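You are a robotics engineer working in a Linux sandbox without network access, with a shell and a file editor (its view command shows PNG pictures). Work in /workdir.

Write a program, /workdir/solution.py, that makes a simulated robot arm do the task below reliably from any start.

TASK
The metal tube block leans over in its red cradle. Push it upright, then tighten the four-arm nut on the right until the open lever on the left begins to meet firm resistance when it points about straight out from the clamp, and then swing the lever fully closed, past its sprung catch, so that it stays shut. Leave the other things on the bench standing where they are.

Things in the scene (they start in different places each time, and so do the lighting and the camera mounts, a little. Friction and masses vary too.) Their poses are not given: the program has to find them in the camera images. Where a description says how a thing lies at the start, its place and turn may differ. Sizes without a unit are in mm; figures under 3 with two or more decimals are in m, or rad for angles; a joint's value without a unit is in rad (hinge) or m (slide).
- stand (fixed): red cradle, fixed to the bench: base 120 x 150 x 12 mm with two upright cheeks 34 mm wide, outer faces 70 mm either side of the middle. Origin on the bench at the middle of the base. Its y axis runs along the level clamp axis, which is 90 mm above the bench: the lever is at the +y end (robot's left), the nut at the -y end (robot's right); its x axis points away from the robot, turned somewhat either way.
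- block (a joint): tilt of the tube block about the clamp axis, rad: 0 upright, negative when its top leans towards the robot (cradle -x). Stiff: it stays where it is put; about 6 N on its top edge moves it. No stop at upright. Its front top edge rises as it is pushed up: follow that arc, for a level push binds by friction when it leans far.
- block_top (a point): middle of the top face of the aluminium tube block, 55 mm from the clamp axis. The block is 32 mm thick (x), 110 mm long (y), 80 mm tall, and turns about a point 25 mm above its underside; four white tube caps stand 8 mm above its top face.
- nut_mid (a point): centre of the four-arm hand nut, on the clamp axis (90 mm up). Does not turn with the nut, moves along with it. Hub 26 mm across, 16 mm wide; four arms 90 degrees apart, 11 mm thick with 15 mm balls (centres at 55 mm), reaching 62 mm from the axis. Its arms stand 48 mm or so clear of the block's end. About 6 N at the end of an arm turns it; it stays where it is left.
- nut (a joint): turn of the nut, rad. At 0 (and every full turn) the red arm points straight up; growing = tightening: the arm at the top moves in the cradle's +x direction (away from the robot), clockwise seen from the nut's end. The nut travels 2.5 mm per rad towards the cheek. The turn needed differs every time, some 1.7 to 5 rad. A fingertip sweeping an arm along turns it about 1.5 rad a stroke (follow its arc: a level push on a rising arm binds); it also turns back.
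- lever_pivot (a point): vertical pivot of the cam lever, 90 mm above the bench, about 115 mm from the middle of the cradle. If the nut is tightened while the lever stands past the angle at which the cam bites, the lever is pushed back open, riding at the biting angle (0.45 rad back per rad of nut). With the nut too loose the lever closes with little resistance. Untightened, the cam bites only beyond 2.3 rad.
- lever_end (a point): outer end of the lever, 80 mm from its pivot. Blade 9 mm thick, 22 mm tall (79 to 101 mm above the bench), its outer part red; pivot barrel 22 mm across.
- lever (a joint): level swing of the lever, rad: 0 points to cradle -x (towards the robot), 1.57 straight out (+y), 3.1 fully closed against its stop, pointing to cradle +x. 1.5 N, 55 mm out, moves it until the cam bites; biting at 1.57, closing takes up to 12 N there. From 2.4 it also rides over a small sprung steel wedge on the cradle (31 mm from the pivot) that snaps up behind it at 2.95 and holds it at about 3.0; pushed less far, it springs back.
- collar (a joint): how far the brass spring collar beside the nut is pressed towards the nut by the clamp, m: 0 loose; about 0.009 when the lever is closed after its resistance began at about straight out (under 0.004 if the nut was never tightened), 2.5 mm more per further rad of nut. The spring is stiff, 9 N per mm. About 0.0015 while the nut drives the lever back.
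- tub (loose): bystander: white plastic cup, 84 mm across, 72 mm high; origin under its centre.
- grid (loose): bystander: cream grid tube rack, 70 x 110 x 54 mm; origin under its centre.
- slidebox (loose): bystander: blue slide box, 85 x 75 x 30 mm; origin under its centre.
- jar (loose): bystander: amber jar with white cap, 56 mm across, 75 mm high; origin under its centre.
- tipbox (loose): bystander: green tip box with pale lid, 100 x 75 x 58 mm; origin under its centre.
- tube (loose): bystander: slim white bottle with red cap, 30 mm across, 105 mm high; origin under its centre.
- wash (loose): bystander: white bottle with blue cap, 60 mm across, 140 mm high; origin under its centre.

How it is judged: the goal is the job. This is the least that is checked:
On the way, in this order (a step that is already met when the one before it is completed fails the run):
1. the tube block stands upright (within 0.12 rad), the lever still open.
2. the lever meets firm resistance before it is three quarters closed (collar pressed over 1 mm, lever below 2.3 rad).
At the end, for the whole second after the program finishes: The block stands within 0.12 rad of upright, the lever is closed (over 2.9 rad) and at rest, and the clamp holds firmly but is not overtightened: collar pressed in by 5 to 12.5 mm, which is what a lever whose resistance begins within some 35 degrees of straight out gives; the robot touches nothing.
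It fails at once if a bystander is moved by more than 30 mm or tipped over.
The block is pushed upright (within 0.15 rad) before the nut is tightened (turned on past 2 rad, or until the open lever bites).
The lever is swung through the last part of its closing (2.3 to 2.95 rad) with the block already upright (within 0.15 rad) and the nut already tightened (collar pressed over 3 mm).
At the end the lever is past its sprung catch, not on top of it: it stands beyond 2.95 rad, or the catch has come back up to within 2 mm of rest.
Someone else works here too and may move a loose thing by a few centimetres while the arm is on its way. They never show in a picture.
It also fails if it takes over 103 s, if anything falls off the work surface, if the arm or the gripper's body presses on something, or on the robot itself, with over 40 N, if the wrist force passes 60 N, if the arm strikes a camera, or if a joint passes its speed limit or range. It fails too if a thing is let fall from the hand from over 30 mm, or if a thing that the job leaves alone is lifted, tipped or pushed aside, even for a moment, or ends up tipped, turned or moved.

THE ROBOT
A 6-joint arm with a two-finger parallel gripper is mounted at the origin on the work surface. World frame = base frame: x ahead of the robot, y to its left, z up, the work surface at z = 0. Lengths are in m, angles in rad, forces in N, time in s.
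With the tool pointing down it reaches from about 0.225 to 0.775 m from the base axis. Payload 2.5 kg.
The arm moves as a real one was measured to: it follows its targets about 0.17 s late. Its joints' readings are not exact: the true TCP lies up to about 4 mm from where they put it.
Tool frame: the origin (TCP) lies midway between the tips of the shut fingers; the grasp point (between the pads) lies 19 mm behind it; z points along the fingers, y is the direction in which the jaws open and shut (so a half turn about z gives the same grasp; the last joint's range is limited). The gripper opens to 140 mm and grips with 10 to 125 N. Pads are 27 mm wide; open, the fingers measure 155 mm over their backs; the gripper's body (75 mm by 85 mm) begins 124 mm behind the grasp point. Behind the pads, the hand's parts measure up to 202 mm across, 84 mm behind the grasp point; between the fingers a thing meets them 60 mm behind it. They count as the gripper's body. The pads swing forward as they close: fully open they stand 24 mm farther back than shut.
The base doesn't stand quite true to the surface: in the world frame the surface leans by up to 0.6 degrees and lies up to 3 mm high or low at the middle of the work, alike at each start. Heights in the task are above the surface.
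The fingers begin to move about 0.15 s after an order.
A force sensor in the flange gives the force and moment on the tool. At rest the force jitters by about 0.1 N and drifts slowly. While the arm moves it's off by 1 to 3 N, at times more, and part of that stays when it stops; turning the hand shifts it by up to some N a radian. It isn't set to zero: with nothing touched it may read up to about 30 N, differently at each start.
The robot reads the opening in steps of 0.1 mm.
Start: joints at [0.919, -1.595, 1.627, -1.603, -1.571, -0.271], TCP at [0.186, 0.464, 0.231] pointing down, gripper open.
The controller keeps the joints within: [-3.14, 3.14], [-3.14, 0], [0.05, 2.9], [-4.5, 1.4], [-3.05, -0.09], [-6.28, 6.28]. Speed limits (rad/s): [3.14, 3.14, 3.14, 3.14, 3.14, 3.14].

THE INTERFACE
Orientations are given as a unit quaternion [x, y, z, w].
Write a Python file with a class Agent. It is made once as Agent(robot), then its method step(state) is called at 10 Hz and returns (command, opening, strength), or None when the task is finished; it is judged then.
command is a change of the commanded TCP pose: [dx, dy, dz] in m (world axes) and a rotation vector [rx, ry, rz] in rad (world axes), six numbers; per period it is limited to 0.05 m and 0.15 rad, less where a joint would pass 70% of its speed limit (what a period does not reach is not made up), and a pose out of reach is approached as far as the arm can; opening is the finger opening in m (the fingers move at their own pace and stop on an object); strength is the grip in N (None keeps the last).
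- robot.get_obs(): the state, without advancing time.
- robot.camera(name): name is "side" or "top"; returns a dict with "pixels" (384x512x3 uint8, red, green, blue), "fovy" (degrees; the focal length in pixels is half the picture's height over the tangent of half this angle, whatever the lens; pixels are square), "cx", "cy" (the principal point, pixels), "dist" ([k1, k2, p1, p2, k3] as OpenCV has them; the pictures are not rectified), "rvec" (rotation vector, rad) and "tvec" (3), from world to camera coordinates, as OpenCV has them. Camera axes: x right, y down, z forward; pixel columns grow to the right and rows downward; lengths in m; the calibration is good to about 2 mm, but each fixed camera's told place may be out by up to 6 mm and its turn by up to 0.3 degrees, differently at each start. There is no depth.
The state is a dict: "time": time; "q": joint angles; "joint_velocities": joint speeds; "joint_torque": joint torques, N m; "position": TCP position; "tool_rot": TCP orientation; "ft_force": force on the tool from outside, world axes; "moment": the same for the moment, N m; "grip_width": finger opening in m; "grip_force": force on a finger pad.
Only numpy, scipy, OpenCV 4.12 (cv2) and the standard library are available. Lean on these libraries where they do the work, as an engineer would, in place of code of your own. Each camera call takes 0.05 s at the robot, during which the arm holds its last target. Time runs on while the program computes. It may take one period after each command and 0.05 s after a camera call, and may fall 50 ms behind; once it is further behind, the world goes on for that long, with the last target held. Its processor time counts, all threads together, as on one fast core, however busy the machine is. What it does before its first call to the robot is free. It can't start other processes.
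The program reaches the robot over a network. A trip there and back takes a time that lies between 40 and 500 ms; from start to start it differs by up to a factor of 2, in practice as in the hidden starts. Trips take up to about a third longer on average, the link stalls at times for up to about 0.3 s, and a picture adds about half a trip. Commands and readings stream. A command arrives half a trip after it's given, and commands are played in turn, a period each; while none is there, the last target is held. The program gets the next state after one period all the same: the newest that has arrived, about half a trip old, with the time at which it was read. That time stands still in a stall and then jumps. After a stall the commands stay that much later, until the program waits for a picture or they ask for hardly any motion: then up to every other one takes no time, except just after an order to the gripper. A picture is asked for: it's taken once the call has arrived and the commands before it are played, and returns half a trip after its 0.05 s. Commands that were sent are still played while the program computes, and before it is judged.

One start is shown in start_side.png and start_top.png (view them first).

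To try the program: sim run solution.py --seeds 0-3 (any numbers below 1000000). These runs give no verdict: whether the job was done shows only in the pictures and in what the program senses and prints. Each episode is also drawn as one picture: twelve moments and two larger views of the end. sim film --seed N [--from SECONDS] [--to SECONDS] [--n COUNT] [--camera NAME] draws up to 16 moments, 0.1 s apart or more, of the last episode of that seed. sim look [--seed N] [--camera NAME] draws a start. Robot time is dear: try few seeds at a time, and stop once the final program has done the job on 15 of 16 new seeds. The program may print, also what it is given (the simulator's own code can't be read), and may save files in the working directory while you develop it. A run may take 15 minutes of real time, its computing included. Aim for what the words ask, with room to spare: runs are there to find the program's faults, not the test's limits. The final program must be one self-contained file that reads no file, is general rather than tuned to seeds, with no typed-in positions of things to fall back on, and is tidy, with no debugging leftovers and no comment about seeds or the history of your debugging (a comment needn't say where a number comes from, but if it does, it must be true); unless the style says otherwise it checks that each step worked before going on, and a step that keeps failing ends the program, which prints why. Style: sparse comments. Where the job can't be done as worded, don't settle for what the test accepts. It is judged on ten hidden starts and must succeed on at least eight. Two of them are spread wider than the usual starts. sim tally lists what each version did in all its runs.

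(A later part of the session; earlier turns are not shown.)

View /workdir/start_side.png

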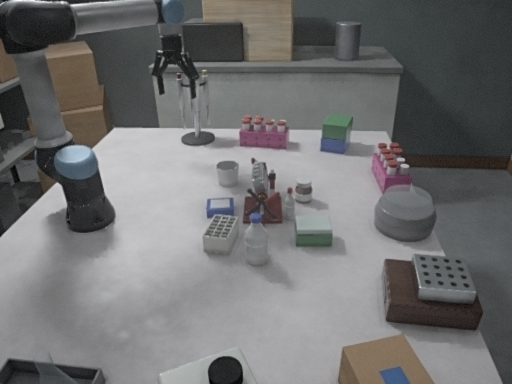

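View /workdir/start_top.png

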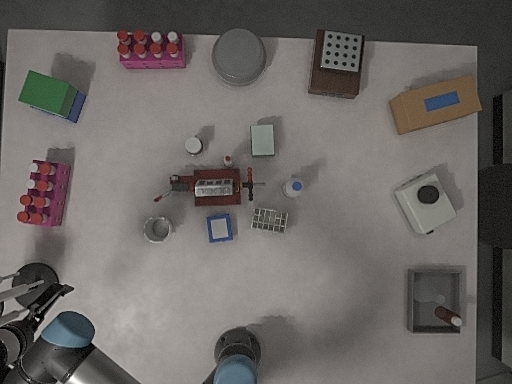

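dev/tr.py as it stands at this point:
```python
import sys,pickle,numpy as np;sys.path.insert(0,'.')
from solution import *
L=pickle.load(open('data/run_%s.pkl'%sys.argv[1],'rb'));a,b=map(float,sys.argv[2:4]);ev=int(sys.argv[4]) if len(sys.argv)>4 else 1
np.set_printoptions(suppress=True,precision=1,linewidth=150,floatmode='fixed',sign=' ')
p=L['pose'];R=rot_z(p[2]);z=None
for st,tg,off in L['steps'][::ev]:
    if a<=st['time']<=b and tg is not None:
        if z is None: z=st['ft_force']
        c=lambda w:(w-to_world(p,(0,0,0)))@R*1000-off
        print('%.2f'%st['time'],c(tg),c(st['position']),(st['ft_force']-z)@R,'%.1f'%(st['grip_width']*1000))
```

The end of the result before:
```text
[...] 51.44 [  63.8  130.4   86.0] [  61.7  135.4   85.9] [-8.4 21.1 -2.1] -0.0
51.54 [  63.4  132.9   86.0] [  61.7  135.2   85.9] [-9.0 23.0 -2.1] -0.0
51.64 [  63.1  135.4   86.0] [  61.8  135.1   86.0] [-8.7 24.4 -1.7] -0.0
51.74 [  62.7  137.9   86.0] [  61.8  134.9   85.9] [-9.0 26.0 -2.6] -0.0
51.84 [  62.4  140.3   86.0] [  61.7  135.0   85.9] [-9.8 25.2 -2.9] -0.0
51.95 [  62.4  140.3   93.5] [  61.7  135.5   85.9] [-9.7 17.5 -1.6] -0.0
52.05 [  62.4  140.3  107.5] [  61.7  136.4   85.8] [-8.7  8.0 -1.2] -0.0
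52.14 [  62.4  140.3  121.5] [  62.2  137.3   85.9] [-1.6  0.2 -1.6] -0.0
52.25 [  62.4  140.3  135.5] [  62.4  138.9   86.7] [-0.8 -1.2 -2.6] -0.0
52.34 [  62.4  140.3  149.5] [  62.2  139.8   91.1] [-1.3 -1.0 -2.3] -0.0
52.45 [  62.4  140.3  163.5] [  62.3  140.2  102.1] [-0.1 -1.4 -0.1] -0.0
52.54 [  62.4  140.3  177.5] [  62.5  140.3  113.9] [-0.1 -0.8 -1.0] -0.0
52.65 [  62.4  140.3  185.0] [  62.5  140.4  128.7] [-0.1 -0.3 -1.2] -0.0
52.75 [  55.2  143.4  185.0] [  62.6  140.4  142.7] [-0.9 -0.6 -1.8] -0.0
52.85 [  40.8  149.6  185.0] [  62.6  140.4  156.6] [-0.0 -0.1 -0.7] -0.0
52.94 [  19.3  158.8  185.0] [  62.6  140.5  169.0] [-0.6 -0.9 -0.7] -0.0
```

```bash
cd /workdir; python3 dev/tr.py 509_-22 22 25; echo;  python3 dev/tr.py 509_-22 26.5 29.8; echo; python3 dev/tr.py 509_-22 12.8 15.5
```

```text
22.07 [ -54.4 -106.1  166.5] [ -40.2 -106.5  185.3] [ 0.0  0.0  0.0] -0.0
22.17 [ -54.4 -106.1  155.4] [ -48.9 -106.3  184.5] [-1.1 -0.2 -0.5] -0.0
22.27 [ -54.4 -106.1  144.3] [ -52.5 -106.2  179.6] [-1.1  0.2  0.2] -0.0
22.37 [ -54.4 -106.1  133.2] [ -53.7 -106.2  170.9] [-1.5  1.4 -0.2] -0.0
22.47 [ -54.4 -106.1  125.8] [ -54.1 -106.2  160.5] [-1.3 -0.2 -1.0] -0.0
22.57 [ -54.4 -106.1  125.8] [ -54.2 -106.2  148.7] [-1.2 -0.1 -0.1] -0.0
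22.67 [ -54.4 -106.1  125.8] [ -54.3 -106.2  138.9] [-0.5 -0.7 -1.1] -0.0
22.77 [ -49.6 -106.1  125.8] [ -54.5 -106.1  130.9] [-0.8 -0.1 -0.7] -0.0
22.88 [ -44.8 -106.1  125.8] [ -54.5 -106.1  127.3] [-1.2  0.8 -0.7] -0.0
22.97 [ -40.0 -106.1  126.0] [ -53.9 -106.1  126.3] [-1.2 -0.7 -0.8] -0.0
23.07 [ -35.6 -106.1  128.0] [ -51.0 -106.1  126.0] [-1.4 -0.9 -0.3] -0.0
23.18 [ -31.0 -106.1  129.6] [ -46.5 -106.1  125.9] [-2.0 -0.2 -1.8] -0.0
23.27 [ -26.4 -106.1  130.8] [ -42.3 -106.1  126.2] [-1.5 -0.2 -1.6] -0.0
23.37 [ -21.6 -106.1  131.6] [ -38.5 -106.1  127.1] [-10.6   0.3   1.2] -0.0
23.47 [ -16.8 -106.1  132.0] [ -34.5 -106.0  128.6] [-18.1   0.1  13.1] -0.1
23.57 [ -12.0 -106.1  132.2] [ -29.7 -106.0  130.1] [-14.2   0.9  10.0] -0.1
23.68 [  -7.2 -106.1  132.3] [ -24.4 -105.9  131.2] [-14.0  -0.0   9.1] -0.1
23.77 [  -2.3 -106.1  132.0] [ -20.0 -105.9  131.7] [-11.9   1.1   7.1] -0.1
23.87 [   2.4 -106.1  131.2] [ -15.1 -105.9  132.1] [-11.1   1.1   6.4] -0.1
23.97 [   7.0 -106.1  129.8] [ -10.2 -105.9  132.2] [-10.3   1.5   5.4] -0.1
24.06 [  11.4 -106.1  127.9] [  -5.8 -105.9  132.1] [-10.0   1.7   4.1] -0.1
24.06 [  15.6 -106.1  125.5] [  -5.8 -105.9  132.1] [-10.0   1.7   4.1] -0.1
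24.06 [  19.5 -106.1  122.6] [  -5.8 -105.9  132.1] [-10.0   1.7   4.1] -0.1
24.38 [  19.5 -106.1  122.6] [   5.4 -105.6  129.9] [-8.6  2.3  4.7] -0.1
24.48 [  19.5 -106.1  122.6] [   7.0 -105.7  129.4] [-10.7   2.5   6.0] -0.1
24.57 [  16.5 -106.1  122.6] [   9.8 -105.6  128.1] [-10.9   4.8   8.2] -0.1
24.68 [  13.5 -106.1  122.6] [  14.1 -105.4  126.0] [-10.8   5.4   9.5] -0.1
24.77 [  13.5 -106.1  129.2] [  17.0 -105.3  124.1] [-9.1  5.6  7.6] -0.1
24.87 [  13.5 -106.1  141.5] [  18.0 -105.3  123.3] [-5.6  6.0  7.1] -0.0
24.97 [  13.5 -106.1  153.8] [  16.9 -105.7  123.1] [-1.6  1.4  3.7] -0.0

26.55 [ -67.9 -103.0  185.0] [ -19.4 -104.9  185.2] [ 0.0  0.0  0.0] -0.0
26.65 [ -67.9 -103.0  177.7] [ -37.5 -104.2  185.4] [-1.2  0.5  1.0] -0.0
26.75 [ -67.9 -103.0  166.8] [ -52.6 -103.6  185.4] [-0.4 -0.8  0.5] -0.0
26.86 [ -67.9 -103.0  155.9] [ -62.5 -103.2  184.3] [-2.2 -0.8  1.3] -0.0
26.92 [ -67.9 -103.0  145.0] [ -65.0 -103.1  181.8] [-1.3  0.1  1.3] -0.0
26.92 [ -67.9 -103.0  134.1] [ -65.0 -103.1  181.8] [-1.3  0.1  1.3] -0.0
27.15 [ -67.9 -103.0  123.2] [ -67.8 -103.0  162.0] [-0.3 -0.3  0.5] -0.0
27.25 [ -67.9 -103.0  115.9] [ -67.9 -103.0  157.6] [-0.4  0.1  1.1] -0.0
27.35 [ -67.9 -103.0  115.9] [ -67.7 -103.0  151.5] [-0.8  0.0  1.1] -0.0
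27.45 [ -67.9 -103.0  115.9] [ -67.7 -103.0  142.3] [-0.9  0.0  2.0] -0.0
27.55 [ -63.1 -103.0  115.9] [ -67.8 -103.0  132.0] [-1.2  0.4  0.4] -0.0
27.65 [ -58.4 -103.0  115.9] [ -67.9 -103.0  122.9] [-1.1 -0.4  0.4] -0.0
27.76 [ -53.7 -103.0  116.1] [ -67.8 -103.0  118.0] [-1.6 -0.1  0.7] -0.0
27.85 [ -50.1 -103.0  119.3] [ -65.7 -102.9  116.6] [-2.4 -0.5  1.2] -0.0
27.96 [ -46.3 -103.0  122.2] [ -61.5 -103.0  116.1] [-1.6 -0.6  0.6] -0.0
28.05 [ -42.3 -103.0  124.7] [ -57.5 -103.0  116.1] [-1.4 -0.0  1.1] -0.0
28.16 [ -38.1 -103.0  126.9] [ -53.2 -103.0  117.7] [-5.7  0.2 -2.6] -0.0
28.25 [ -33.7 -103.0  128.7] [ -50.8 -102.9  119.3] [-14.5  -0.1   2.1] -0.1
28.36 [ -29.1 -103.0  130.1] [ -47.2 -102.8  122.1] [-22.7   1.0  12.8] -0.1
28.42 [ -24.4 -103.0  131.2] [ -45.0 -102.7  123.7] [-27.9   0.9  19.0] -0.1
28.42 [ -19.7 -103.0  131.8] [ -45.0 -102.7  123.7] [-27.9   0.9  19.0] -0.1
28.42 [ -14.9 -103.0  132.1] [ -45.0 -102.7  123.7] [-27.9   0.9  19.0] -0.1
28.76 [ -10.2 -103.0  132.3] [ -31.2 -102.7  129.8] [-13.1   2.0  10.6] -0.1
28.85 [  -5.4 -103.0  132.3] [ -29.6 -102.7  130.2] [-13.4   1.6   9.3] -0.1
28.95 [  -0.7 -103.0  131.8] [ -26.2 -102.7  130.9] [-13.1   1.4  10.6] -0.1
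29.05 [   4.0 -103.0  130.8] [ -21.8 -102.8  131.5] [-12.5   1.1   9.2] -0.1
29.16 [   8.5 -103.0  129.2] [ -16.8 -102.8  132.0] [-10.1   0.6   8.8] -0.1
29.25 [   8.5 -103.0  129.2] [ -12.4 -102.8  132.2] [-10.9   1.1   7.9] -0.1
29.35 [   8.5 -103.0  129.2] [  -7.6 -102.7  132.2] [-10.1   1.8   8.3] -0.1
29.46 [   5.5 -103.0  129.2] [  -2.7 -102.6  131.7] [-12.5   2.7   8.7] -0.1
29.55 [   2.5 -103.0  129.2] [   1.6 -102.5  130.9] [-13.0   4.0  10.1] -0.1
29.65 [   2.5 -103.0  136.5] [   5.5 -102.4  129.9] [-10.2   3.3   5.6] -0.1
29.76 [   2.5 -103.0  150.2] [   6.5 -102.5  129.4] [-7.6  3.9  7.3] -0.1

12.86 [-67.4 137.9  86.0] [-67.3 138.0 110.5] [ 0.0  0.0  0.0] -0.0
12.95 [-67.4 137.9  86.0] [-67.3 138.0 100.1] [ 0.5 -0.2  0.2] -0.0
13.06 [-62.5 142.6  86.0] [-67.5 137.9  90.9] [ 0.5  0.9 -0.4] -0.0
13.15 [-57.6 147.3  86.0] [-67.5 137.9  87.7] [ 0.7  0.7 -0.2] -0.0
13.26 [-53.7 152.8  86.0] [-66.8 138.6  86.5] [-0.4 -0.1 -0.3] -0.0
13.35 [-49.4 158.1  86.0] [-64.0 141.2  86.2] [-0.4  0.0  0.4] -0.0
13.45 [-44.5 162.8  86.0] [-59.8 145.3  86.1] [-1.3  0.6  0.5] -0.0
13.55 [-39.2 167.0  86.0] [-55.7 150.2  86.0] [-0.9 -0.8 -0.2] -0.0
13.66 [-33.4 170.6  86.0] [-51.0 155.7  86.0] [-0.4 -1.6 -0.4] -0.0
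13.75 [-27.3 173.6  86.0] [-46.8 160.2  86.0] [-0.8 -0.7 -0.1] -0.0
13.85 [-20.9 175.9  86.0] [-41.7 164.6  86.0] [-1.6 -0.8  0.5] -0.0
13.95 [-14.3 177.6  86.0] [-36.2 168.5  86.0] [-2.7 -1.3  0.2] -0.0
14.05 [ -7.7 178.9  86.0] [-30.3 171.7  85.9] [-2.0 -0.1 -0.3] -0.0
14.16 [ -0.9 179.7  86.0] [-23.6 174.6  85.9] [-1.5 -0.0 -0.0] -0.0
14.25 [   5.9  179.7   86.0] [-17.7 176.5  85.9] [-1.4 -0.2  0.0] -0.0
14.36 [  12.6  179.1   86.0] [-10.6 178.1  85.9] [-2.1 -0.7 -0.5] -0.0
14.45 [  19.3  177.7   86.0] [ -4.5 179.0  85.9] [-2.4 -0.4 -0.6] -0.0
14.55 [  19.3  177.7   86.0] [   2.3  179.4   85.9] [-2.5 -0.1 -0.5] -0.0
14.66 [  19.3  177.7   86.0] [   9.6  179.1   85.9] [-2.6  0.4 -0.8] -0.0
14.75 [  16.8  179.3   86.0] [  15.0  178.3   85.9] [-1.6  0.1 -0.3] -0.0
14.85 [  14.3  181.0   86.0] [  17.7  177.9   85.8] [-1.6  0.3 -0.3] -0.0
14.95 [  14.3  181.0   93.5] [  18.3  178.0   85.9] [-1.0  0.5 -0.6] -0.0
15.05 [  14.3  181.0  107.5] [  17.4  178.8   86.0] [ 0.4 -0.1  0.4] -0.0
15.15 [  14.3  181.0  121.5] [  15.5  180.0   86.7] [-1.0 -0.0 -1.0] -0.0
15.25 [  14.3  181.0  135.5] [  14.5  180.6   91.8] [ 0.2  0.9 -1.4] -0.0
15.35 [  14.3  181.0  149.5] [  14.4  180.9  102.2] [ 0.6  0.1 -1.8] -0.0
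15.45 [  14.3  181.0  163.5] [  14.4  181.0  115.1] [ 0.1  1.7 -0.3] -0.0
```

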